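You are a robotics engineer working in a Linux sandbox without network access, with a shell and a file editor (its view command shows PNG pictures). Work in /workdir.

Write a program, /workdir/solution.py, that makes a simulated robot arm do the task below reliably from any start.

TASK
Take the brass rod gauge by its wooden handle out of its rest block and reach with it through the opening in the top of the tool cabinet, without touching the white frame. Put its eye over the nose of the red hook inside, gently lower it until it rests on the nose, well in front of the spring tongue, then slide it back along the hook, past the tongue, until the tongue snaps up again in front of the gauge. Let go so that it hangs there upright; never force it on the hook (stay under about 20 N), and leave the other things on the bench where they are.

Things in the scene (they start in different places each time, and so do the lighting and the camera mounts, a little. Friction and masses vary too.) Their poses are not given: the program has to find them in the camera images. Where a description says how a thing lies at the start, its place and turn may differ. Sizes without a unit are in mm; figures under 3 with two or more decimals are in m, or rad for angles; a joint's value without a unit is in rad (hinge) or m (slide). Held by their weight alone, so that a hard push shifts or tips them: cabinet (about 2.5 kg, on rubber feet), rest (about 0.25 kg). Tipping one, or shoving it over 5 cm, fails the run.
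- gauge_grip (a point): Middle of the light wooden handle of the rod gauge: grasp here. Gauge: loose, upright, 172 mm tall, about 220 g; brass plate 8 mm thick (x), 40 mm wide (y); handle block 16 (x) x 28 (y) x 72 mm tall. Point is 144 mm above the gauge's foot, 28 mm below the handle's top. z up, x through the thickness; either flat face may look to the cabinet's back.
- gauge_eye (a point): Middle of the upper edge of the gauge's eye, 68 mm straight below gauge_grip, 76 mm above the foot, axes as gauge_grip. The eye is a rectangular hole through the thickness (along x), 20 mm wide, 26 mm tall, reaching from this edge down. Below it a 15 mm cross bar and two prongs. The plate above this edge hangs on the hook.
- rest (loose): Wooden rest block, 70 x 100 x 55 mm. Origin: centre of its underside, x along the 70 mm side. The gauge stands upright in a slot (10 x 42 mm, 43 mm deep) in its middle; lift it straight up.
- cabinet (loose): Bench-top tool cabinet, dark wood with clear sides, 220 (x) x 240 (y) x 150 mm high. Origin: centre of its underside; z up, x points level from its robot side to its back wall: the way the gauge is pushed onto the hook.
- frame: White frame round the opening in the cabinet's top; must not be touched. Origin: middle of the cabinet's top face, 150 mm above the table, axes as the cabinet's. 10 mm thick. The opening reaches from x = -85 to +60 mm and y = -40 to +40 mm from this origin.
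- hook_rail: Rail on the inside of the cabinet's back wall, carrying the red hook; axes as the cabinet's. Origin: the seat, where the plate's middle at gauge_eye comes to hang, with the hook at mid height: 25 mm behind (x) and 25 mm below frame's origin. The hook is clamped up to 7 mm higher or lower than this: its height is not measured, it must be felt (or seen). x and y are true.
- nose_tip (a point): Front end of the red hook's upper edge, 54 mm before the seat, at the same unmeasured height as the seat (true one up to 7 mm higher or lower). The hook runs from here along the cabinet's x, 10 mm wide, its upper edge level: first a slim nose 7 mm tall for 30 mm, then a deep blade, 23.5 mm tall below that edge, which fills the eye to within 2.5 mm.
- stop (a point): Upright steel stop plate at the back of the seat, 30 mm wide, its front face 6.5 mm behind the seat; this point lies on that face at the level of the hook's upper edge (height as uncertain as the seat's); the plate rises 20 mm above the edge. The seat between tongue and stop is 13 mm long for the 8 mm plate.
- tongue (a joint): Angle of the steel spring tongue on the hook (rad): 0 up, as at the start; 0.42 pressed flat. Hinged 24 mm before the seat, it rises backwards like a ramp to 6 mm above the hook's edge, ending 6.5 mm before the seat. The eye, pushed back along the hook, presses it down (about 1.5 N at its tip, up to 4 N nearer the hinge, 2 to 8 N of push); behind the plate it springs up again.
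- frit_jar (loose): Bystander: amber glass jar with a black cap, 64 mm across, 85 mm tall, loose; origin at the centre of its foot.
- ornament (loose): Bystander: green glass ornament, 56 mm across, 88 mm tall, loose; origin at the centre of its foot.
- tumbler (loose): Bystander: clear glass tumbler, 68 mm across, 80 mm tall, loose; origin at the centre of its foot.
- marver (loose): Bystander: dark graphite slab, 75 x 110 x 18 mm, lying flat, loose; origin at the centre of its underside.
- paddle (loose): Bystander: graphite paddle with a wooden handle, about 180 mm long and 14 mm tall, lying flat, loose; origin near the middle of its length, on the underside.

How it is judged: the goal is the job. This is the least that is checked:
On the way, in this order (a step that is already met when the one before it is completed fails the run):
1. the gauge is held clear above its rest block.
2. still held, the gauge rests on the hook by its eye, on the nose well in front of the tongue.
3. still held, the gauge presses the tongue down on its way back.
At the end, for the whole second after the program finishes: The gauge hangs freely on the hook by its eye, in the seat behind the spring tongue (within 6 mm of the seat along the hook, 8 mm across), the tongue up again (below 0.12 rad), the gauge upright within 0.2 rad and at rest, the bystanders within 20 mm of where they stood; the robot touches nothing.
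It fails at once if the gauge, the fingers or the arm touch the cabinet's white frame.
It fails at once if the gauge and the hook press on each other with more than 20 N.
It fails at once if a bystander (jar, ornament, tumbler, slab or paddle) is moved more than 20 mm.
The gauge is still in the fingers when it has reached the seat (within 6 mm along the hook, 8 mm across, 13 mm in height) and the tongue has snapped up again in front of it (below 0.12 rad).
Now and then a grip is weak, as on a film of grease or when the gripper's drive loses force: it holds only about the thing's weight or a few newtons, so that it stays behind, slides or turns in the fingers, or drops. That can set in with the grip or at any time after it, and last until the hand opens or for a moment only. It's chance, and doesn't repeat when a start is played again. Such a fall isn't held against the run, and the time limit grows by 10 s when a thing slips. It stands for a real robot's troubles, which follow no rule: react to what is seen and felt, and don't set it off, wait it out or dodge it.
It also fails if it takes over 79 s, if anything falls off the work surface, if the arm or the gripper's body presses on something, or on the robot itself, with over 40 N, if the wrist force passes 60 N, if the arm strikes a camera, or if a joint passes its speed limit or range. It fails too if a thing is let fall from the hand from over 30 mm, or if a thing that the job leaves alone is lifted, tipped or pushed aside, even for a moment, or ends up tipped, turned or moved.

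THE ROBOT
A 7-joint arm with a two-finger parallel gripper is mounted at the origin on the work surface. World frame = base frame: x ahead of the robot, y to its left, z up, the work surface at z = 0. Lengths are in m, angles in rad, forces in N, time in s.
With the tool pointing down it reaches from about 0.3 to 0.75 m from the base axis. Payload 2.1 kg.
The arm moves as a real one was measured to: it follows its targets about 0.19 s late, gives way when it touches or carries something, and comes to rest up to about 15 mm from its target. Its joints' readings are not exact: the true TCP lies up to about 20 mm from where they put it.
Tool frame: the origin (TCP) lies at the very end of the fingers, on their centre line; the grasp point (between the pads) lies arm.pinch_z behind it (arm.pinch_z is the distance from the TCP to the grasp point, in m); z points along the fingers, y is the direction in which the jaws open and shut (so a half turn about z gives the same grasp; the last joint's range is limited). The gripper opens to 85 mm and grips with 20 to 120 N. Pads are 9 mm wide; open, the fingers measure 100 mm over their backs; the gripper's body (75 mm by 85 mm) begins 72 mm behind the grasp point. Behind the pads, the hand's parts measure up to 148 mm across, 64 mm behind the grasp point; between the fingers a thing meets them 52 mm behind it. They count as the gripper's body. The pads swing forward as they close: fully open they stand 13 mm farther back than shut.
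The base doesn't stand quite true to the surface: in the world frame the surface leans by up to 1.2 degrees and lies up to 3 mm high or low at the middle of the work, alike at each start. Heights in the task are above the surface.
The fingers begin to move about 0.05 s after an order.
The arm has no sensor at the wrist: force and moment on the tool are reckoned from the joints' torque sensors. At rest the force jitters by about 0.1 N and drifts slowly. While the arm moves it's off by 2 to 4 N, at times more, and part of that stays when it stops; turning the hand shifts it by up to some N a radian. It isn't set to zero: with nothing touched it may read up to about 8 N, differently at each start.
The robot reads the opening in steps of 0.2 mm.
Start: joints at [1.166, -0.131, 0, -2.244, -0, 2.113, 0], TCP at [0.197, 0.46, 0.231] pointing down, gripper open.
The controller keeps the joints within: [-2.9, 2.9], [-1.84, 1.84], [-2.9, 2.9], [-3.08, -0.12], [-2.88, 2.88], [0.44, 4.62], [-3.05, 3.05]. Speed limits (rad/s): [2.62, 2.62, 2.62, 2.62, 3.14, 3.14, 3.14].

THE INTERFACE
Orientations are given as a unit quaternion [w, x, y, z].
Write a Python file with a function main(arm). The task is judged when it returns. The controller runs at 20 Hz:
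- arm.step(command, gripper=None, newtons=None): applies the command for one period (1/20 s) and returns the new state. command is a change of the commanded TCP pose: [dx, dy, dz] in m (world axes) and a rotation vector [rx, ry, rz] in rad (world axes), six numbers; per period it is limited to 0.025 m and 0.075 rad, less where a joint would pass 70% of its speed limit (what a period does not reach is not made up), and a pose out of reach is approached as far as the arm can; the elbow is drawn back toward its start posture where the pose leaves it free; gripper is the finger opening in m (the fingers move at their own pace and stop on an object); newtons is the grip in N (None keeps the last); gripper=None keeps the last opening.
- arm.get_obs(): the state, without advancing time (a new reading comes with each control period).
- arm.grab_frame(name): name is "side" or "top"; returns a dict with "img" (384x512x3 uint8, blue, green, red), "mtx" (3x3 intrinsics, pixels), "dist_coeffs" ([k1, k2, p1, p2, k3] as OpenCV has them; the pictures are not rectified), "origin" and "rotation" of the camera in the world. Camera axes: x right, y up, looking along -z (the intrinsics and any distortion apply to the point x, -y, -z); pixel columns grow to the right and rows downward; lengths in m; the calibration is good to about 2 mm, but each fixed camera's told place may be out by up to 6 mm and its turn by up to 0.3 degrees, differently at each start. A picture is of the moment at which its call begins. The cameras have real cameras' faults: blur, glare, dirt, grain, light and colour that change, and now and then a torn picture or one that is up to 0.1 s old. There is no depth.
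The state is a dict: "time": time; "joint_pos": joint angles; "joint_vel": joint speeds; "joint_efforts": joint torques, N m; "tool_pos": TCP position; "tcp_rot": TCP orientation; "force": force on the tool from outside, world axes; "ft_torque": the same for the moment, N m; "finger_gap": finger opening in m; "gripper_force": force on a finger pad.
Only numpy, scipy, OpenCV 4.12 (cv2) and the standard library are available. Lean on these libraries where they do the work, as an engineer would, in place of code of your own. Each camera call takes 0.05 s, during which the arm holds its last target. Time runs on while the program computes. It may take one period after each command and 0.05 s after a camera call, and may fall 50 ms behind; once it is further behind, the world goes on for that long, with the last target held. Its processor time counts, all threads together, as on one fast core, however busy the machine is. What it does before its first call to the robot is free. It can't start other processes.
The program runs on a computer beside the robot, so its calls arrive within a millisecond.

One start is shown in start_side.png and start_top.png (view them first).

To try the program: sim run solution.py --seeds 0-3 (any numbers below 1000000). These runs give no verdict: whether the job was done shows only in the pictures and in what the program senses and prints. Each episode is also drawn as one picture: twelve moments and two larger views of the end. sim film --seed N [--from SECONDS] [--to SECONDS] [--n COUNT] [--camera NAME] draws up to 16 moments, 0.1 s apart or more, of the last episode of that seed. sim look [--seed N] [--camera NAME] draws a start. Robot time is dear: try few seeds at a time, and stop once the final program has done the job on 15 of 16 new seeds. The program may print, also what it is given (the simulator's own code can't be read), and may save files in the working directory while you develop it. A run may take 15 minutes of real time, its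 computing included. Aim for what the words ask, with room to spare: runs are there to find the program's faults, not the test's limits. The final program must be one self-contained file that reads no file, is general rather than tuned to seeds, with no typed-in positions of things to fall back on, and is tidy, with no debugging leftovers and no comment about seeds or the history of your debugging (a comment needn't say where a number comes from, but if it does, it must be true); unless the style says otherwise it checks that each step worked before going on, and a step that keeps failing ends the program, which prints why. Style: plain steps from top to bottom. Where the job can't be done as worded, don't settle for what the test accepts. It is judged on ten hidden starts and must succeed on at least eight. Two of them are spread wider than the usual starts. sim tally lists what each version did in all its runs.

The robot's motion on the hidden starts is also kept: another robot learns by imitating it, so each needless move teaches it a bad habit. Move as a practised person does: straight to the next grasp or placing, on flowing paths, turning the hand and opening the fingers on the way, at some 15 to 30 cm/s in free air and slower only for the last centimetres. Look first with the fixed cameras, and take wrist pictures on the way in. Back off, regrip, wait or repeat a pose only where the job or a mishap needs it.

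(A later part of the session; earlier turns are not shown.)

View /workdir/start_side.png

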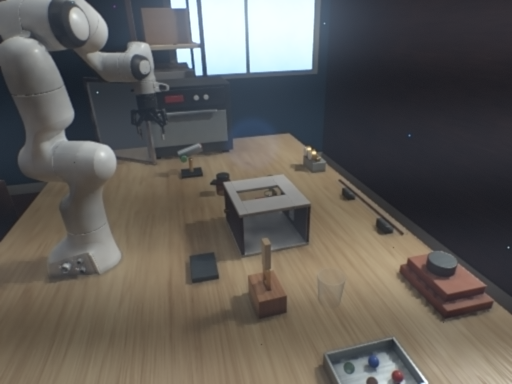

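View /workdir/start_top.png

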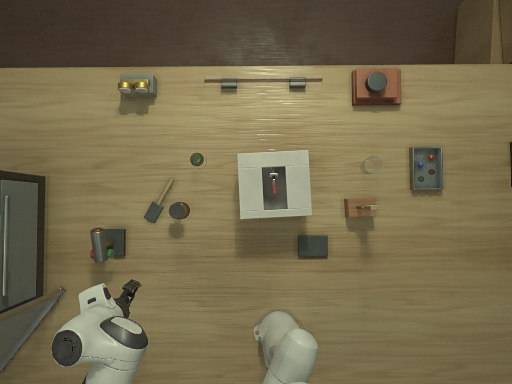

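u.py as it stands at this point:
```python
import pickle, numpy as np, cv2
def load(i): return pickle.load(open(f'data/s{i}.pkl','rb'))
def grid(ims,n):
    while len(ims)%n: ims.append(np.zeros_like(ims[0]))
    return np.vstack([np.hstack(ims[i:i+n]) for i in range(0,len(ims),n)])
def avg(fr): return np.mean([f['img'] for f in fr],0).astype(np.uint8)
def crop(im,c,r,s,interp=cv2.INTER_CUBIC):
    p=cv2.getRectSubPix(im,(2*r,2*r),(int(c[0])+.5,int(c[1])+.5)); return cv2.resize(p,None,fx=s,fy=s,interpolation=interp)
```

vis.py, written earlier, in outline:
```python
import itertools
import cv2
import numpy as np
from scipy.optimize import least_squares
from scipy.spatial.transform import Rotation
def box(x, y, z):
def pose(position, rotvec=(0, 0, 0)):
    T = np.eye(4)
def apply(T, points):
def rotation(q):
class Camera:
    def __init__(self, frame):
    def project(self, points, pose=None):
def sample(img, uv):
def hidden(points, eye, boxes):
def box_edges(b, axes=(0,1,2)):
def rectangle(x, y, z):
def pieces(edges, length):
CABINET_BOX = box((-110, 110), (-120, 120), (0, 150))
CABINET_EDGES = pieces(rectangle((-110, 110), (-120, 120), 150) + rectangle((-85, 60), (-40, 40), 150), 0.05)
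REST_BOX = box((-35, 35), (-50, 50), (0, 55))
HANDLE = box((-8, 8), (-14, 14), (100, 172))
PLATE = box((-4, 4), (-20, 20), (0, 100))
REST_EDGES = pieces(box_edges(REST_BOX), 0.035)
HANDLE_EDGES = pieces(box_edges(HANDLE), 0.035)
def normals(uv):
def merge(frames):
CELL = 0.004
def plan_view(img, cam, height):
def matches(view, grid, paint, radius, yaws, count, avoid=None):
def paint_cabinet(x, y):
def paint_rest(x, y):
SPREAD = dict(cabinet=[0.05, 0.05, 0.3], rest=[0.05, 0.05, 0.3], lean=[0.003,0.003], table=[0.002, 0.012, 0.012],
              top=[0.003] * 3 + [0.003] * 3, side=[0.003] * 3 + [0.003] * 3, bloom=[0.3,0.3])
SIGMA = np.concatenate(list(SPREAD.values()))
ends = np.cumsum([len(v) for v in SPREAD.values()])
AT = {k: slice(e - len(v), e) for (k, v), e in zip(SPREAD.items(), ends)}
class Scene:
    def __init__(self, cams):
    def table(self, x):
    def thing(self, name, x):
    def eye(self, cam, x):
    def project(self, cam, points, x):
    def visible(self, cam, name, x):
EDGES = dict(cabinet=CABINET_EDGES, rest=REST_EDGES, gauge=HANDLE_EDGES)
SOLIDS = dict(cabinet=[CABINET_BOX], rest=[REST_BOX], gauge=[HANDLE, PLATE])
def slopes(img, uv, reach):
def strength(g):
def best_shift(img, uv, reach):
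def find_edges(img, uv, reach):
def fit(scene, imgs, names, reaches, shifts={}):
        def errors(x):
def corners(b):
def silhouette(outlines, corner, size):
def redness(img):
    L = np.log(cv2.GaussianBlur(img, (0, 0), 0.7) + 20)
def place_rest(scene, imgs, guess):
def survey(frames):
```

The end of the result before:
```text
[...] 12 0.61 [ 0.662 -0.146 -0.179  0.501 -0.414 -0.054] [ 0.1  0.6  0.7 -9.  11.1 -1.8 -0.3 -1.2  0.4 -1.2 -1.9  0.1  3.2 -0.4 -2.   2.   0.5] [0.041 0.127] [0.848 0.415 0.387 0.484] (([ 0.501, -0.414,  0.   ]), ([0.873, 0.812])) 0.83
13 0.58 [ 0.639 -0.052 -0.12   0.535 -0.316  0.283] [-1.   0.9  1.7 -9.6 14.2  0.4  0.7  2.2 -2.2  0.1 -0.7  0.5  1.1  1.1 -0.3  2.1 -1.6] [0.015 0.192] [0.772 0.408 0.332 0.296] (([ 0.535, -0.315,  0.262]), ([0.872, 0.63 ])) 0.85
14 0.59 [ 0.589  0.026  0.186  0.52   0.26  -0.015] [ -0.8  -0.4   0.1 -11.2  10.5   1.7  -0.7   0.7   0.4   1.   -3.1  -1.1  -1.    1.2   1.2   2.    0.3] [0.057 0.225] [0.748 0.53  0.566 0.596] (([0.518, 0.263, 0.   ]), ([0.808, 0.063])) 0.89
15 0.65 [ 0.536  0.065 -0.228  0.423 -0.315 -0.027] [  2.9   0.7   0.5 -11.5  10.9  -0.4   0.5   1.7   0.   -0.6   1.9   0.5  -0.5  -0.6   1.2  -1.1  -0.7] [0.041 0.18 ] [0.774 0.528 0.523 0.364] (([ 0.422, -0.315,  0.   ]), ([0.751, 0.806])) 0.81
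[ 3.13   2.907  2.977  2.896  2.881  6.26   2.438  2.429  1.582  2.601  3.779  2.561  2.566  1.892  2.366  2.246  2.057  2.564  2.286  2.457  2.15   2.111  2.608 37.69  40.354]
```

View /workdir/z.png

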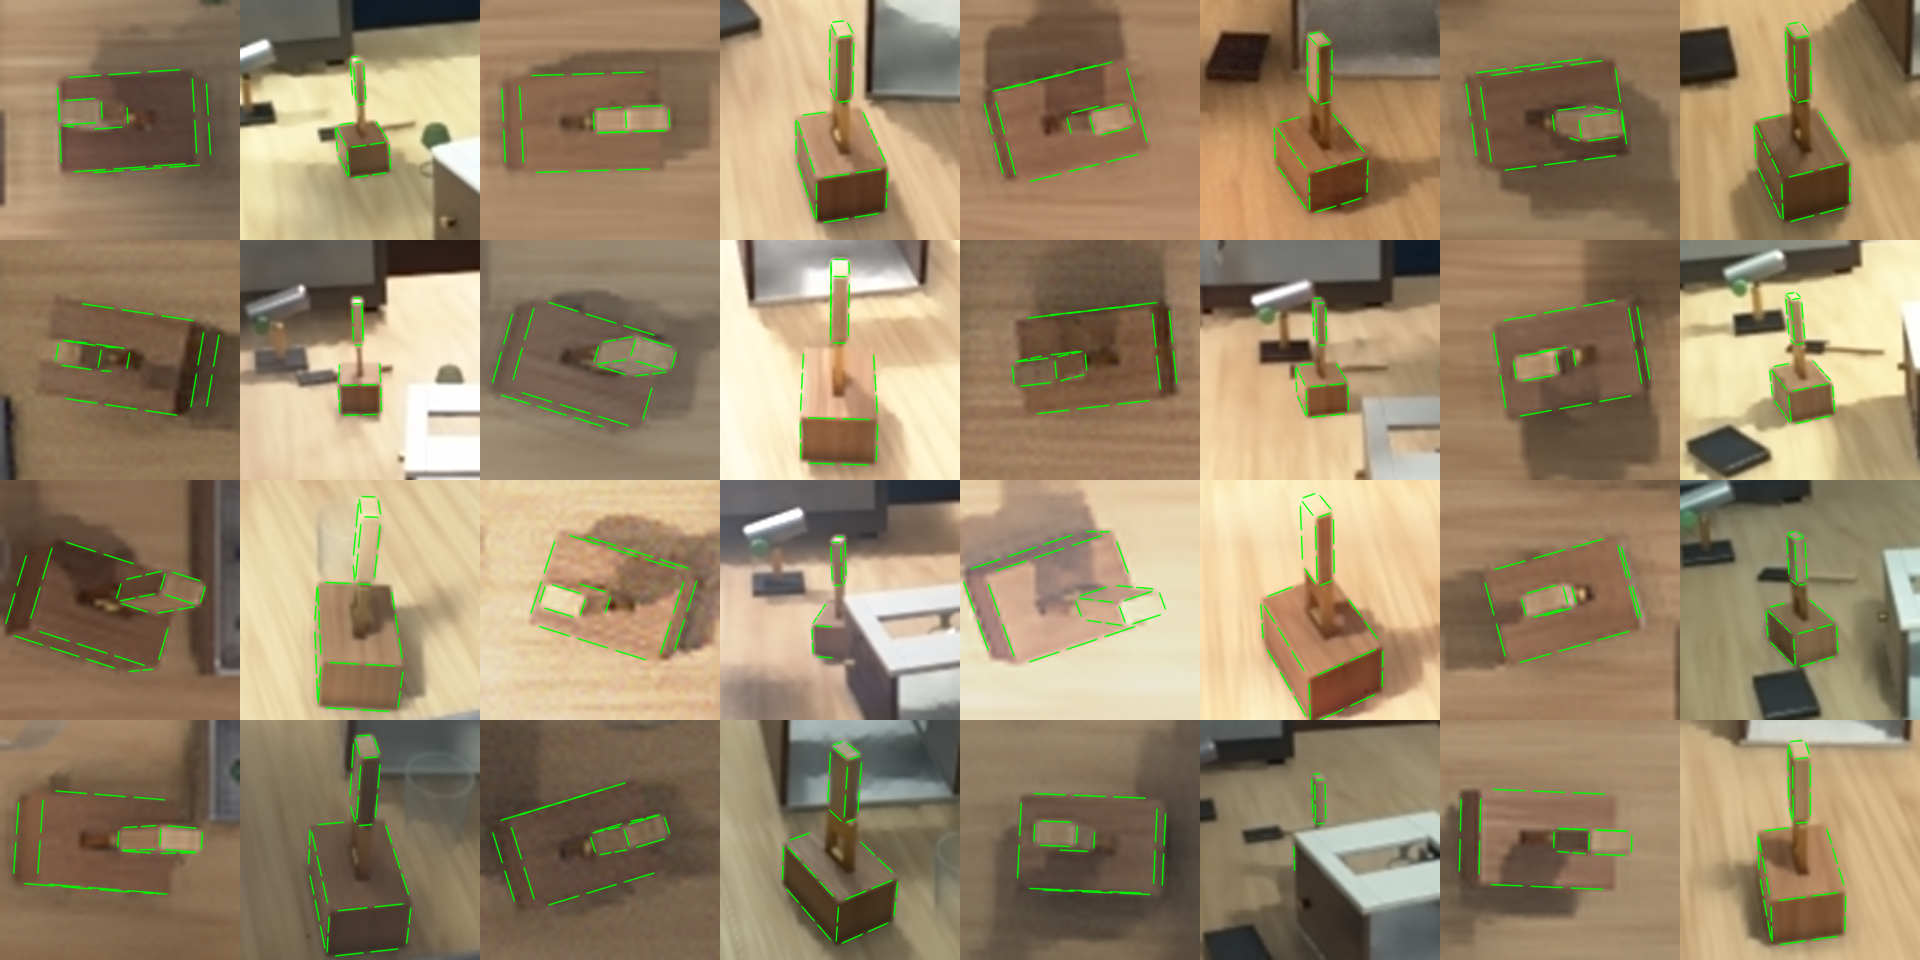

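```bash
cd /workdir; cat vis.py > exp1.py; cat >> exp1.py <<'E'
import pickle,time
def main(arm):
    fr={n:[] for n in NAMES}
    for i in range(4):
        for n in fr: fr[n].append(arm.grab_frame(n))
    sc,imgs=survey(fr)
    o=arm.get_obs()
    cp=np.array(o['tool_pos']); cr=rotation(o['tcp_rot'])
    log=[];shots=[]
    def snap(k=2):
        for _ in range(k):
            for n in NAMES:
                o=arm.get_obs(); shots.append((n,o,arm.grab_frame(n)))
    def go(p,r,T,g=None,hold=12):
        nonlocal cp,cr
        p0,r0=cp.copy(),cr; dv=(r*r0.inv()).as_rotvec(); N=int(T*20)
        for i in range(1,N+1+hold):
            s=min(i/N,1); s=s*s*(3-2*s)
            q=p0+s*(p-p0); rr=Rotation.from_rotvec(dv*s)*r0
            o=arm.step(np.r_[q-cp,(rr*cr.inv()).as_rotvec()],g); cp,cr=q,rr
            log.append((cp,cr.as_quat(),o))
    def hand(T): return Rotation.from_matrix(T[:3,:3]@np.array([[0,1,0],[1,0,0],[0,0,-1.]]))
    G=sc.thing('gauge',sc.x); C=sc.thing('cabinet',sc.x)
    snap()
    go(apply(G,np.array([0,0,.23])),hand(G),3,.06);snap()
    go(apply(G,np.array([0,0,.20])),hand(G),.7,.016);snap()
    go(apply(G,np.array([0,0,.30])),hand(G),1);snap()
    go(apply(C,np.array([-.055,0,.32])),hand(C),2);snap()
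    go(apply(C,np.array([-.055,0,.20])),hand(C),1.5);snap()
    go(apply(C,np.array([-.02,0,.20])),hand(C),1.5);snap(1)
    go(apply(C,np.array([-.02,0,.19])),hand(C),1);
    go(apply(C,np.array([-.02,0.005,.19])),hand(C),.5);
    go(apply(C,np.array([-.02,-.005,.19])),hand(C),1);
    go(apply(C,np.array([.03,-.005,.19])),hand(C),2);
    pickle.dump((fr,sc.x,log,shots),open('data/e1_%d.pkl'%time.time_ns(),'wb'))
E
sim run exp1.py --seeds 1; sim run exp1.py --seeds 7; mv $(ls data/e1_1*|head -1) data/e1a.pkl;  mv data/e1_1* data/e1b.pkl
cat > t2.py <<'E'
from u import *
from vis import *
np.set_printoptions(precision=1,suppress=True,linewidth=200)
L=[]
for f in 'ab':
    fr,x,log,shots=pickle.load(open(f'data/e1{f}.pkl','rb'))
    if f=='a':
      for cp,cq,o in log[::3]:
        print('%.2f'%o['time'],cp*1000,(o['tool_pos']-cp)*1000,(rotation(o['tcp_rot'])*Rotation.from_quat(cq).inv()).as_rotvec()*1000,o['force'],o['ft_torque']*10,round(o['finger_gap']*1000,1))
    for cam in NAMES:
      for n,o,fm in shots[NAMES.index(cam)::4][:6]:
        c=Camera(fm).project(o['tool_pos']+[0,0,.04]); 
        im=crop(fm['img'],c,40,4)
        p=(Camera(fm).project(o['tool_pos'])-c.astype(int)+40-.5)*4
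        cv2.circle(im,tuple(p.astype(int)),2,(0,255,0),-1); L.append(im)
cv2.imwrite('z.png',grid(L,6))
E
python3 t2.py
```

View /workdir/z.png

```text
seed 1: ran (23.67 s, 0.47 s of it while the program computed)
  peaks (forces smoothed over 0.04 s; joint_speed as a share of its limit): {'wrist_N': 0.94, 'joint_speed': 0.22}
seed 1 drawn, picture: /workdir/pics/film_17_1.png
1 run
seed 7: ran (23.79 s, 0.59 s of it while the program computed)
  peaks (forces smoothed over 0.04 s; joint_speed as a share of its limit): {'wrist_N': 0.74, 'joint_speed': 0.18}
seed 7 drawn, picture: /workdir/pics/film_18_7.png
1 run
1.12 [196.9 458.8 230.1] [-0.3  0.1 -0. ] [-0.   0.  -0.4] [-0.2 -2.9 -0.8] [-1.2  0.5 -1.3] 85.5
1.27 [200.5 457.6 230.2] [-3.9  1.3 -0.1] [ 0.  -0.1 -5.7] [-0.3 -2.8 -0.8] [-1.1  0.4 -1.4] 64.5
1.43 [208.2 455.1 230.4] [-10.5   3.3  -0.3] [  0.2   0.2 -18.8] [-0.6 -2.7 -0.3] [-0.9  0.5 -1.2] 60.0
1.57 [219.4 451.5 230.7] [-16.7   4.7  -0.7] [  0.8   1.2 -29.8] [-0.5 -2.1 -0.3] [-0.7  0.4 -1. ] 60.0
1.73 [233.7 446.8 231.1] [-21.3   5.   -1.1] [  1.6   2.7 -37.9] [-0.3 -2.1 -0.5] [-0.8  0.4 -1. ] 60.0
1.88 [250.7 441.3 231.6] [-25.1   4.1  -2. ] [  2.2   4.7 -44.6] [-1.3 -2.  -0.7] [-1.3  0.8 -0.2] 60.0
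2.02 [269.7 435.1 232.1] [-28.4   4.   -2.3] [  4.2   6.  -50. ] [ 0.1 -1.5 -0. ] [-0.5 -0.1 -0.8] 60.0
2.17 [290.5 428.3 232.7] [-30.7   5.   -2.3] [  7.5   6.  -54.2] [-0.9 -1.8 -2.4] [-2.4  1.3 -0.2] 60.0
2.33 [312.5 421.2 233.3] [-32.2   6.1  -2.4] [ 10.8   4.9 -57.2] [-0.9 -1.1 -1.4] [-1.7  0.9  0.1] 60.0
2.48 [335.3 413.8 233.9] [-32.8   7.   -2.5] [ 13.9   2.5 -59. ] [-0.4 -0.7 -1.9] [-1.8  0.7 -0. ] 60.0
2.62 [358.3 406.3 234.6] [-32.5   7.5  -2.7] [ 16.5  -1.4 -59.7] [ 0.1 -0.3 -1.4] [-1.5  0.6 -0.2] 60.0
2.77 [381.3 398.8 235.2] [-31.6   7.7  -2.9] [ 17.7  -6.3 -59.2] [-0.6 -0.7 -1.5] [-1.9  0.8  0.2] 60.0
2.92 [403.6 391.5 235.8] [-30.4   6.9  -3. ] [ 15.6 -10.2 -57.5] [-0.6 -1.1 -1.7] [-2.   0.8  0. ] 60.0
3.08 [424.8 384.6 236.4] [-28.7   5.6  -2.9] [ 11.9 -14.1 -54.8] [ 0.1 -0.5 -0.1] [-0.6 -0.  -0.1] 60.0
3.23 [444.5 378.2 236.9] [-26.4   4.1  -2.7] [  7.4 -18.  -51. ] [ 1.3 -0.3 -0.6] [-0.9 -0.1 -0.9] 60.0
3.38 [462.2 372.5 237.4] [-23.9   2.7  -2.7] [  3.5 -20.2 -46.7] [ 0.2  0.  -0.7] [-0.9  0.1  0. ] 60.0
3.52 [477.4 367.5 237.9] [-21.    1.8  -2.7] [  1.8 -20.2 -42.2] [ 2.2  0.8 -1.4] [-1.2 -0.3 -1.5] 60.0
3.67 [489.7 363.5 238.2] [-17.5   0.6  -2.8] [  0.4 -19.8 -37.2] [ 1.3  0.1 -1.9] [-1.9  0.1 -0.9] 60.0
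3.83 [498.6 360.6 238.4] [-13.   -0.9  -2.8] [ -1.  -19.5 -31.4] [ 1.1  1.4 -3.4] [-2.7  0.4 -0.3] 60.0
3.98 [503.7 359.  238.6] [-7.6 -2.7 -2.9] [ -2.6 -19.2 -24.9] [ 0.8  0.5 -1.2] [-1.  -0.1 -0.3] 60.0
4.12 [504.7 358.6 238.6] [-2.  -4.4 -3. ] [ -4.1 -19.  -17.8] [ 1.   0.6 -2. ] [-1.8 -0.  -0.4] 60.0
4.28 [504.7 358.6 238.6] [ 0.4 -4.2 -3.1] [ -4.2 -18.1 -14.1] [ 0.8  0.5 -1.9] [-1.7  0.1 -0.4] 60.0
4.42 [504.7 358.6 238.6] [ 0.1 -3.  -3.1] [ -3.1 -16.9 -12.4] [ 0.3  0.2 -2.2] [-1.9  0.3 -0. ] 60.0
4.58 [504.7 358.6 238.6] [-0.3 -2.3 -2.9] [ -1.7 -15.9 -11.3] [ 0.7  0.  -2.4] [-2.3  0.4 -0.5] 60.0
4.92 [504.7 358.6 238.2] [-0.4 -2.  -2.6] [  0.6 -14.1 -11.4] [ 0.4 -0.1 -2.1] [-2.1  0.2 -0.4] 60.0
5.08 [504.6 358.6 232.7] [-0.5 -1.9  2.8] [  0.8 -13.6 -11.3] [ 0.5 -0.1 -2. ] [-2.1  0.2 -0.4] 39.0
5.22 [504.6 358.5 223.6] [-0.9 -1.8  9.5] [ -0.7 -10.2 -10.8] [ 1.1  0.7 -0.6] [-1.  -0.3 -0.8] 17.1
5.38 [504.6 358.5 214.6] [-1.8 -2.3 12.2] [ -6.7  -1.7 -10.8] [1.2 0.6 0. ] [-0.  -0.6 -0.9] 16.0
5.53 [504.6 358.4 209. ] [-2.7 -3.2  8.9] [-13.5   7.6 -11. ] [ 1.4 -0.1  0.2] [ 0.  -0.7 -1.1] 16.0
5.67 [504.6 358.4 208.6] [-2.8 -3.2  1.9] [-15.7  11.1 -10.9] [ 0.6  0.1 -0.3] [-0.2 -0.5 -0.5] 16.0
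5.83 [504.6 358.4 208.6] [-2.9 -3.1 -0.7] [-15.7  12.7 -10.7] [ 0.8 -0.7  0.1] [-0.1 -0.7 -0.6] 16.0
5.97 [504.6 358.4 208.6] [-2.8 -2.8 -0.7] [-14.3  13.  -10.7] [ 0.3 -0.6  0.3] [-0.  -0.6 -0.3] 16.0
6.12 [504.6 358.4 208.6] [-2.9 -2.6 -0.7] [-13.4  13.6 -10.6] [ 0.5 -0.6  0.3] [-0.2 -0.4 -0.3] 16.0
6.47 [504.6 358.5 211.4] [-3.  -2.4 -3.6] [-12.   14.6 -10.5] [ 0.1 -0.6  0.2] [-0.2 -0.4 -0.1] 16.0
6.62 [504.6 358.5 224.2] [ -3.1  -2.3 -16.3] [-11.5  14.7 -10.3] [ 0.2 -0.6 -0.1] [-0.4 -0.5 -0.3] 16.0
6.78 [504.7 358.7 243.8] [ -0.3  -0.1 -30.9] [ -4.8   7.  -10. ] [ 0.4 -0.6 -1.2] [-0.8 -0.5 -0.4] 16.0
6.92 [504.8 358.8 266.1] [  2.1   2.3 -37.9] [ 2.5 -0.1 -9.4] [ 2.5  0.3 -2.3] [-1.7 -0.7 -2.1] 16.0
7.08 [504.8 359.  287. ] [  2.2   3.  -35.4] [ 6.8 -1.8 -8.8] [ 2.2 -1.4 -1.8] [-2.5 -0.4 -2. ] 16.0
7.22 [504.9 359.1 302.5] [  1.6   3.  -26.7] [10.5 -3.  -8.3] [ 1.4 -1.5 -1.2] [-2.1 -0.2 -1.4] 16.0
7.38 [504.9 359.1 308.6] [  1.1   3.  -14.1] [13.  -3.8 -7.8] [ 1.3 -1.7  0.2] [-1.5 -0.4 -1.5] 16.0
7.53 [504.9 359.1 308.6] [ 1.3  3.3 -5.2] [14.2 -4.1 -7.5] [ 0.1 -0.6 -0.4] [-1.4 -0.1 -0.1] 16.0
7.67 [504.9 359.1 308.6] [ 1.   3.2 -4.4] [14.  -2.9 -7.4] [ 0.7 -0.7 -1. ] [-1.7 -0.1 -0.7] 16.0
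7.83 [504.9 359.1 308.6] [ 0.8  3.2 -4.4] [13.9 -1.9 -7.1] [ 0.9 -0.6 -0.7] [-1.2 -0.3 -0.8] 16.0
7.97 [504.9 359.1 308.6] [ 0.7  3.2 -4.5] [14.2 -1.5 -7.1] [ 1.  -0.8 -0.7] [-1.3 -0.4 -0.9] 16.0
8.32 [506.8 352.6 308.8] [-1.2  9.7 -4.7] [ 14.6  -1.  -10. ] [ 1.  -0.6 -0.4] [-0.9 -0.3 -1.1] 16.0
8.47 [512.3 334.4 309.2] [-4.8 25.  -5.2] [ 14.3  -0.6 -20.2] [ 0.2  0.5 -0.2] [-0.2  0.1 -0.4] 16.0
8.62 [520.6 306.6 310. ] [-5.9 41.2 -6. ] [ 13.1   0.2 -27.2] [0.2 1.8 0.1] [ 0.6 -0.1 -0.1] 16.0
8.78 [531.2 271.2 310.9] [-5.7 51.9 -7. ] [ 10.5   2.2 -33. ] [ 1.5  1.9 -1.2] [-0.3 -0.4 -1. ] 16.0
8.93 [543.5 230.3 311.9] [-5.7 56.7 -6.8] [  7.7   4.2 -38.3] [ 1.2  0.7 -0.9] [-0.7 -0.5 -1.1] 16.0
9.07 [556.8 186.  313.1] [-6.7 58.3 -5.8] [  6.    5.4 -42.3] [ 2.3 -0.6 -1.6] [-2.  -0.7 -2.1] 16.0
9.22 [570.5 140.3 314.2] [-8.  58.1 -5. ] [  5.1   5.7 -44.4] [ 2.3  1.1 -0.3] [-0.6 -0.7 -1.5] 16.0
9.38 [584.   95.4 315.4] [-9.  55.8 -4.8] [  3.9   4.5 -44.8] [ 1.3 -0.3 -1. ] [-1.6 -0.4 -1.2] 16.0
9.53 [596.6  53.1 316.5] [-11.2  50.8  -5.6] [  1.6   3.7 -43.2] [ 2.   1.1 -0.8] [-1.  -0.8 -1.4] 16.0
9.68 [607.8  15.7 317.5] [-15.3  43.5  -5.4] [ -0.3   1.6 -40. ] [ 2.9  0.5 -1.1] [-1.5 -0.6 -2.1] 16.0
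9.82 [617.  -14.9 318.3] [-15.9  34.5  -3.7] [ -4.2  -6.  -35.2] [ 1.1 -0.  -0.5] [-1.8 -0.3 -0.8] 16.0
9.97 [623.5 -36.5 318.8] [-13.7  24.1  -3.2] [ -7.8  -9.4 -29.7] [ 0.8 -0.6 -2.1] [-3.1 -0.2 -0.8] 16.0
10.12 [626.7 -47.2 319.1] [-9.7 11.8 -3.9] [ -9.1  -8.3 -23.5] [ 2.2 -0.3 -0.1] [-1.4 -0.6 -1.7] 16.0
10.28 [626.9 -47.9 319.1] [-5.  -0.8 -4.5] [-10.4  -6.5 -18.1] [ 2.9 -0.9 -1. ] [-2.2 -0.8 -2.2] 16.0
10.43 [626.9 -47.9 319.1] [-2.9 -3.7 -4.8] [-11.2  -5.2 -15.7] [ 2.6 -0.2 -0.6] [-1.5 -0.8 -2.1] 16.0
10.57 [626.9 -47.9 319.1] [-2.1 -1.  -4.4] [ -9.3  -5.2 -11.3] [ 2.8  0.3 -0.8] [-1.1 -0.7 -2.5] 16.0
10.72 [626.9 -47.9 319.1] [-1.8  0.6 -4.1] [-6.9 -5.5 -8.8] [ 3.1 -0.2 -1.1] [-1.6 -0.8 -2.7] 16.0
11.07 [626.9 -47.9 317.6] [-1.7  0.4 -2.6] [-3.4 -5.6 -9.3] [ 3.4 -0.1 -1.1] [-1.6 -0.8 -2.8] 16.0
11.22 [626.9 -48.  310.2] [-1.6  0.8  4.3] [-2.3 -5.  -8.6] [ 3.2 -0.5 -0.8] [-1.7 -0.8 -2.8] 16.0
11.38 [626.9 -48.1 298.1] [-1.8  1.3 13.3] [-0.9  0.  -8. ] [ 3.9 -0.1 -0.3] [-1.5 -1.3 -3.1] 16.0
11.53 [626.9 -48.2 282.5] [-3.9  1.5 19.5] [ 0.8 14.  -8.2] [ 3.9 -0.7 -0. ] [-1.1 -1.3 -3.3] 16.0
11.68 [626.9 -48.3 265.1] [-3.9  1.5 22.1] [ 1.6 19.4 -8.3] [ 2.7 -0.7 -1.2] [-2.2 -1.1 -2.3] 16.0
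11.82 [626.9 -48.4 247.2] [-3.5  1.5 22. ] [ 1.9 21.4 -8.5] [ 1.6 -0.6 -1. ] [-1.8 -0.8 -1.3] 16.0
11.97 [626.9 -48.5 230.2] [-3.5  1.5 20.4] [ 1.9 22.5 -8.5] [ 2.7 -1.  -0.4] [-1.2 -1.1 -2.2] 16.0
12.12 [626.8 -48.6 215.7] [-3.7  1.5 17.5] [ 2.  23.1 -8.5] [ 2.6 -0.7 -0.5] [-1.2 -1.1 -2.1] 16.0
12.28 [626.8 -48.6 204.9] [-4.1  1.5 13. ] [ 2.1 23.5 -8.5] [ 2.   0.1 -0.2] [-0.8 -0.9 -1.6] 16.0
12.43 [626.8 -48.7 199.5] [-4.5  1.6  6.7] [ 2.5 23.9 -8.5] [ 1.8 -0.2  0.5] [-0.2 -1.1 -1.5] 16.0
12.57 [626.8 -48.7 199.1] [-4.8  1.7  0.3] [ 3.5 24.3 -8.4] [1.6 0.5 1.1] [ 0.4 -0.9 -1.3] 16.0
12.72 [626.8 -48.7 199.1] [-4.8  2.1 -1.1] [ 4.9 23.9 -8.2] [1.3 0.7 1.6] [ 0.8 -0.9 -1. ] 16.0
12.88 [626.8 -48.7 199.1] [-4.6  2.3 -1.2] [ 6.3 23.2 -8.3] [1.3 0.8 1.5] [ 0.6 -0.9 -0.9] 16.0
13.03 [626.8 -48.7 199.1] [-4.5  2.5 -1.2] [ 7.7 22.9 -8. ] [1.3 0.5 1.5] [ 0.6 -0.8 -1.1] 16.0
13.38 [627.3 -48.6 199.1] [-4.9  2.7 -1.3] [ 9.8 22.8 -8.1] [1.3 0.5 1.5] [ 0.5 -0.8 -1.1] 16.0
13.53 [629.4 -48.1 199.1] [-6.9  2.5 -1.3] [10.4 22.7 -7.6] [1.5 0.6 1.5] [ 0.5 -0.8 -1.1] 16.0
13.68 [632.8 -47.4 199.1] [-10.2   2.5  -1.3] [11.6 22.2 -6.8] [1.6 0.4 1.3] [ 0.3 -0.8 -1.2] 16.0
13.82 [637.3 -46.4 199.1] [-14.2   2.5  -1.2] [12.7 21.4 -5.3] [1.7 0.7 0.3] [-0.4 -0.6 -1.4] 16.0
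13.97 [642.2 -45.3 199.1] [-16.3   2.6  -0.7] [13.4 18.3 -3.2] [ 1.  1. -0.] [-0.9 -0.6 -0.9] 16.0
14.12 [647.3 -44.2 199.1] [-16.2   2.6  -0.6] [13.4 13.8 -0.8] [ 0.9  1.  -0.1] [-0.9 -0.4 -0.8] 16.0
14.28 [652.2 -43.1 199.1] [-14.9   2.5  -1.1] [13.2  9.2  1.6] [ 1.2  1.1 -0.1] [-0.8 -0.6 -0.9] 16.0
14.43 [656.3 -42.2 199. ] [-12.9   2.6  -1.8] [13.1  4.7  4. ] [ 0.8  0.7 -1. ] [-1.6 -0.4 -0.6] 16.0
14.57 [659.4 -41.5 199. ] [-10.2   2.8  -2.3] [13.   0.2  5.6] [ 1.   1.  -1.3] [-1.7 -0.4 -0.7] 16.0
14.72 [660.9 -41.2 199. ] [-7.1  3.1 -2.7] [13.1 -3.5  6. ] [ 1.5  1.  -0.8] [-1.5 -0.5 -1.2] 16.0
14.88 [661.  -41.1 199. ] [-4.2  3.5 -3. ] [13.4 -6.   6. ] [ 1.4  1.4 -1. ] [-1.4 -0.5 -0.9] 16.0
15.03 [661.  -41.1 199. ] [-3.   3.6 -3.1] [13.5 -6.9  5.9] [ 1.1  1.  -0.9] [-1.4 -0.4 -0.9] 16.0
15.18 [661.  -41.1 199. ] [-2.7  3.5 -3. ] [13.5 -7.3  5.8] [ 0.9  0.8 -0.8] [-1.4 -0.2 -0.7] 16.0
15.32 [661.  -41.1 199. ] [-2.7  3.4 -2.9] [13.5 -7.5  5.8] [ 0.9  0.9 -1. ] [-1.7 -0.3 -0.7] 16.0
15.57 [661.  -41.1 198.8] [-2.7  3.4 -2.6] [13.5 -7.5  5.7] [ 1.   0.9 -1. ] [-1.6 -0.2 -0.7] 16.0
15.72 [661.  -41.2 197.5] [-2.7  3.4 -1.4] [13.5 -7.4  5.7] [ 0.9  0.8 -1. ] [-1.8 -0.2 -0.7] 16.0
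15.88 [661.  -41.2 195.5] [-2.8  3.5 -0.1] [13.6 -6.4  5.7] [ 0.6  0.8 -1. ] [-1.6 -0.2 -0.4] 16.0
16.02 [661.  -41.2 193.3] [-3.1  3.5  0.7] [13.6 -4.2  5.7] [ 0.3  0.6 -0.5] [-1.3 -0.1 -0.2] 16.0
16.18 [661.  -41.2 191.2] [-3.5  3.4  0.7] [13.7 -1.1  5.5] [ 0.6  0.2 -0.3] [-1.3 -0.5 -0.5] 16.0
16.32 [661.  -41.2 189.6] [-4.   3.4  0.2] [13.9  2.   5.5] [ 0.8  0.6 -0.3] [-1.1 -0.4 -0.7] 16.0
16.48 [661.  -41.2 189. ] [-4.3  3.4 -0.8] [13.9  4.5  5.4] [ 0.7  0.1 -0.4] [-1.1 -0.4 -0.7] 16.0
16.62 [661.  -41.2 189. ] [-4.5  3.3 -1.6] [13.9  5.7  5.4] [0.7 0.3 0. ] [-0.9 -0.5 -0.6] 16.0
16.77 [661.  -41.2 189. ] [-4.5  3.4 -1.7] [14.   5.8  5.4] [0.6 0.2 0.1] [-1.  -0.4 -0.4] 16.0
16.93 [661.  -41.2 189. ] [-4.6  3.4 -1.7] [14.   5.9  5.4] [0.6 0.3 0. ] [-0.8 -0.3 -0.5] 16.0
17.07 [661.  -41.2 189. ] [-4.5  3.4 -1.7] [14.   5.9  5.3] [0.6 0.2 0. ] [-0.9 -0.5 -0.5] 16.0
17.23 [660.8 -40.2 189. ] [-4.3  2.3 -1.7] [14.   5.9  5.4] [0.5 0.4 0.1] [-0.9 -0.4 -0.4] 16.0
17.38 [660.3 -38.  189. ] [-3.8  0.8 -1.7] [14.1  5.9  5.2] [ 0.8  0.  -0.3] [-1.2 -0.3 -0.7] 16.0
17.52 [660.  -36.5 189. ] [-3.4  1.  -1.7] [14.5  6.   5.2] [ 0.8 -0.3 -0.3] [-1.3 -0.5 -0.6] 16.0
17.68 [659.9 -36.3 189. ] [-3.3  2.6 -1.7] [14.9  6.   5.2] [ 0.8  0.1 -0.6] [-1.4 -0.5 -0.6] 16.0
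17.82 [659.9 -36.3 189. ] [-3.2  3.1 -1.7] [14.9  6.   5.3] [ 0.8  0.5 -0.6] [-1.3 -0.4 -0.6] 16.0
17.98 [659.9 -36.3 189. ] [-3.2  3.1 -1.7] [14.7  6.   5.2] [ 0.8  0.4 -0.5] [-1.3 -0.4 -0.6] 16.0
18.12 [659.9 -36.3 189. ] [-3.2  3.1 -1.7] [14.6  6.   5.2] [ 0.8  0.4 -0.5] [-1.3 -0.4 -0.6] 16.0
18.27 [660.  -36.6 189. ] [-3.3  3.3 -1.7] [14.4  6.   5.1] [ 0.8  0.4 -0.5] [-1.3 -0.5 -0.6] 16.0
18.43 [660.3 -37.8 189. ] [-3.6  4.5 -1.7] [14.2  6.   5.2] [ 0.7  0.4 -0.4] [-1.2 -0.3 -0.6] 16.0
18.57 [660.7 -39.8 189. ] [-4.   5.8 -1.7] [14.   6.1  4.5] [ 0.7  0.6 -0.7] [-1.4 -0.3 -0.6] 16.0
18.73 [661.2 -41.9 189. ] [-4.6  6.3 -1.8] [13.7  6.1  2.2] [ 1.2  0.3 -0.7] [-1.5 -0.5 -1. ] 16.0
18.88 [661.6 -44.  189.1] [-5.2  6.2 -1.8] [13.4  6.1 -0.7] [ 1.5  0.3 -0.8] [-1.5 -0.6 -1.4] 16.0
19.02 [662.  -45.5 189.1] [-5.6  5.6 -1.8] [13.1  6.  -3.7] [ 1.5 -0.3 -0.7] [-1.6 -0.5 -1.3] 16.0
19.18 [662.1 -46.1 189.1] [-5.9  4.7 -1.8] [12.9  6.  -5.9] [ 1.6 -0.6 -0.5] [-1.6 -0.6 -1.5] 16.0
19.32 [662.1 -46.1 189.1] [-5.9  3.9 -1.8] [12.8  6.1 -7. ] [ 1.9 -0.5 -0.7] [-1.7 -0.7 -1.7] 16.0
19.48 [662.1 -46.1 189.1] [-5.9  3.8 -1.8] [12.8  6.1 -7. ] [ 2.1 -0.4 -0.8] [-1.7 -0.7 -1.8] 16.0
19.62 [662.1 -46.1 189.1] [-5.9  3.7 -1.8] [12.6  6.1 -7. ] [ 2.1 -0.5 -0.7] [-1.7 -0.6 -1.7] 16.0
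19.77 [662.1 -46.1 189.1] [-5.9  3.8 -1.8] [12.6  6.1 -6.8] [ 2.  -0.6 -0.8] [-1.6 -0.7 -1.8] 16.0
19.93 [662.9 -45.9 189.1] [-6.7  3.6 -1.8] [12.5  6.1 -6.6] [ 2.  -0.6 -0.9] [-1.7 -0.6 -1.6] 16.0
20.07 [665.1 -45.4 189.1] [-8.6  3.3 -1.8] [12.5  5.8 -6.3] [ 1.6 -0.9 -0.9] [-1.9 -0.5 -1.5] 16.0
20.23 [668.4 -44.7 189.1] [-10.2   3.   -1.6] [12.4  3.9 -5.4] [ 1.3 -1.  -0.8] [-2.1 -0.4 -1.2] 16.0
20.38 [672.6 -43.8 189. ] [-11.    2.7  -1.6] [12.5  0.7 -4.2] [ 1.2 -0.5 -1.7] [-2.6 -0.3 -1. ] 16.0
20.52 [677.5 -42.7 189. ] [-11.1   2.4  -1.8] [12.5 -3.8 -2.6] [ 1.8 -0.9 -1.1] [-2.1 -0.4 -1.5] 16.0
20.68 [682.9 -41.5 189. ] [-11.2   2.   -2.1] [12.7 -6.9 -0.8] [ 1.9 -2.1 -0.2] [-1.7 -0.5 -1.6] 16.0
20.82 [688.3 -40.3 189. ] [-11.5   1.8  -2.3] [13.1 -7.3  1.1] [ 1.2 -2.1 -0. ] [-1.5 -0.4 -1. ] 16.0
20.98 [693.7 -39.1 189. ] [-11.6   1.5  -2.2] [13.7 -7.2  2.9] [ 1.6 -1.4 -0.5] [-1.7 -0.5 -1.4] 16.0
21.12 [698.8 -38.  189. ] [-11.3   1.4  -2.2] [14.2 -7.1  4.8] [ 1.5 -1.9 -0.7] [-2.1 -0.4 -1.5] 16.0
21.27 [703.3 -37.  189. ] [-10.6   1.3  -2.2] [14.7 -6.9  5.4] [ 2.1 -0.9 -1.3] [-2.3 -0.6 -1.8] 16.0
21.43 [707.  -36.2 189. ] [-9.5  1.3 -2.4] [15.3 -6.6  5.5] [ 1.8 -0.8 -0.6] [-1.6 -0.5 -1.4] 16.0
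21.57 [709.5 -35.6 189. ] [-8.   1.4 -2.5] [15.7 -6.4  5.4] [ 2.1 -0.3 -0.2] [-1.2 -0.7 -1.9] 16.0
21.73 [710.8 -35.3 189. ] [-6.1  1.5 -2.6] [15.9 -6.2  5.4] [ 1.5 -0.5 -0.4] [-1.4 -0.5 -1.3] 16.0
21.88 [710.9 -35.3 189. ] [-4.1  1.7 -2.8] [16.1 -6.2  5.2] [ 2.  -0.  -0.2] [-1.1 -0.6 -1.7] 16.0
22.02 [710.9 -35.3 189. ] [-3.2  1.7 -2.8] [16.  -6.1  5.2] [ 1.6 -0.3 -0.6] [-1.5 -0.3 -1.3] 16.0
22.18 [710.9 -35.3 189. ] [-2.9  1.7 -2.7] [16.1 -6.1  5.1] [ 1.6 -0.2 -0.6] [-1.4 -0.4 -1.3] 16.0
22.32 [710.9 -35.3 189. ] [-2.9  1.7 -2.6] [16.1 -6.1  5.1] [ 1.6 -0.2 -0.6] [-1.5 -0.5 -1.4] 16.0
```

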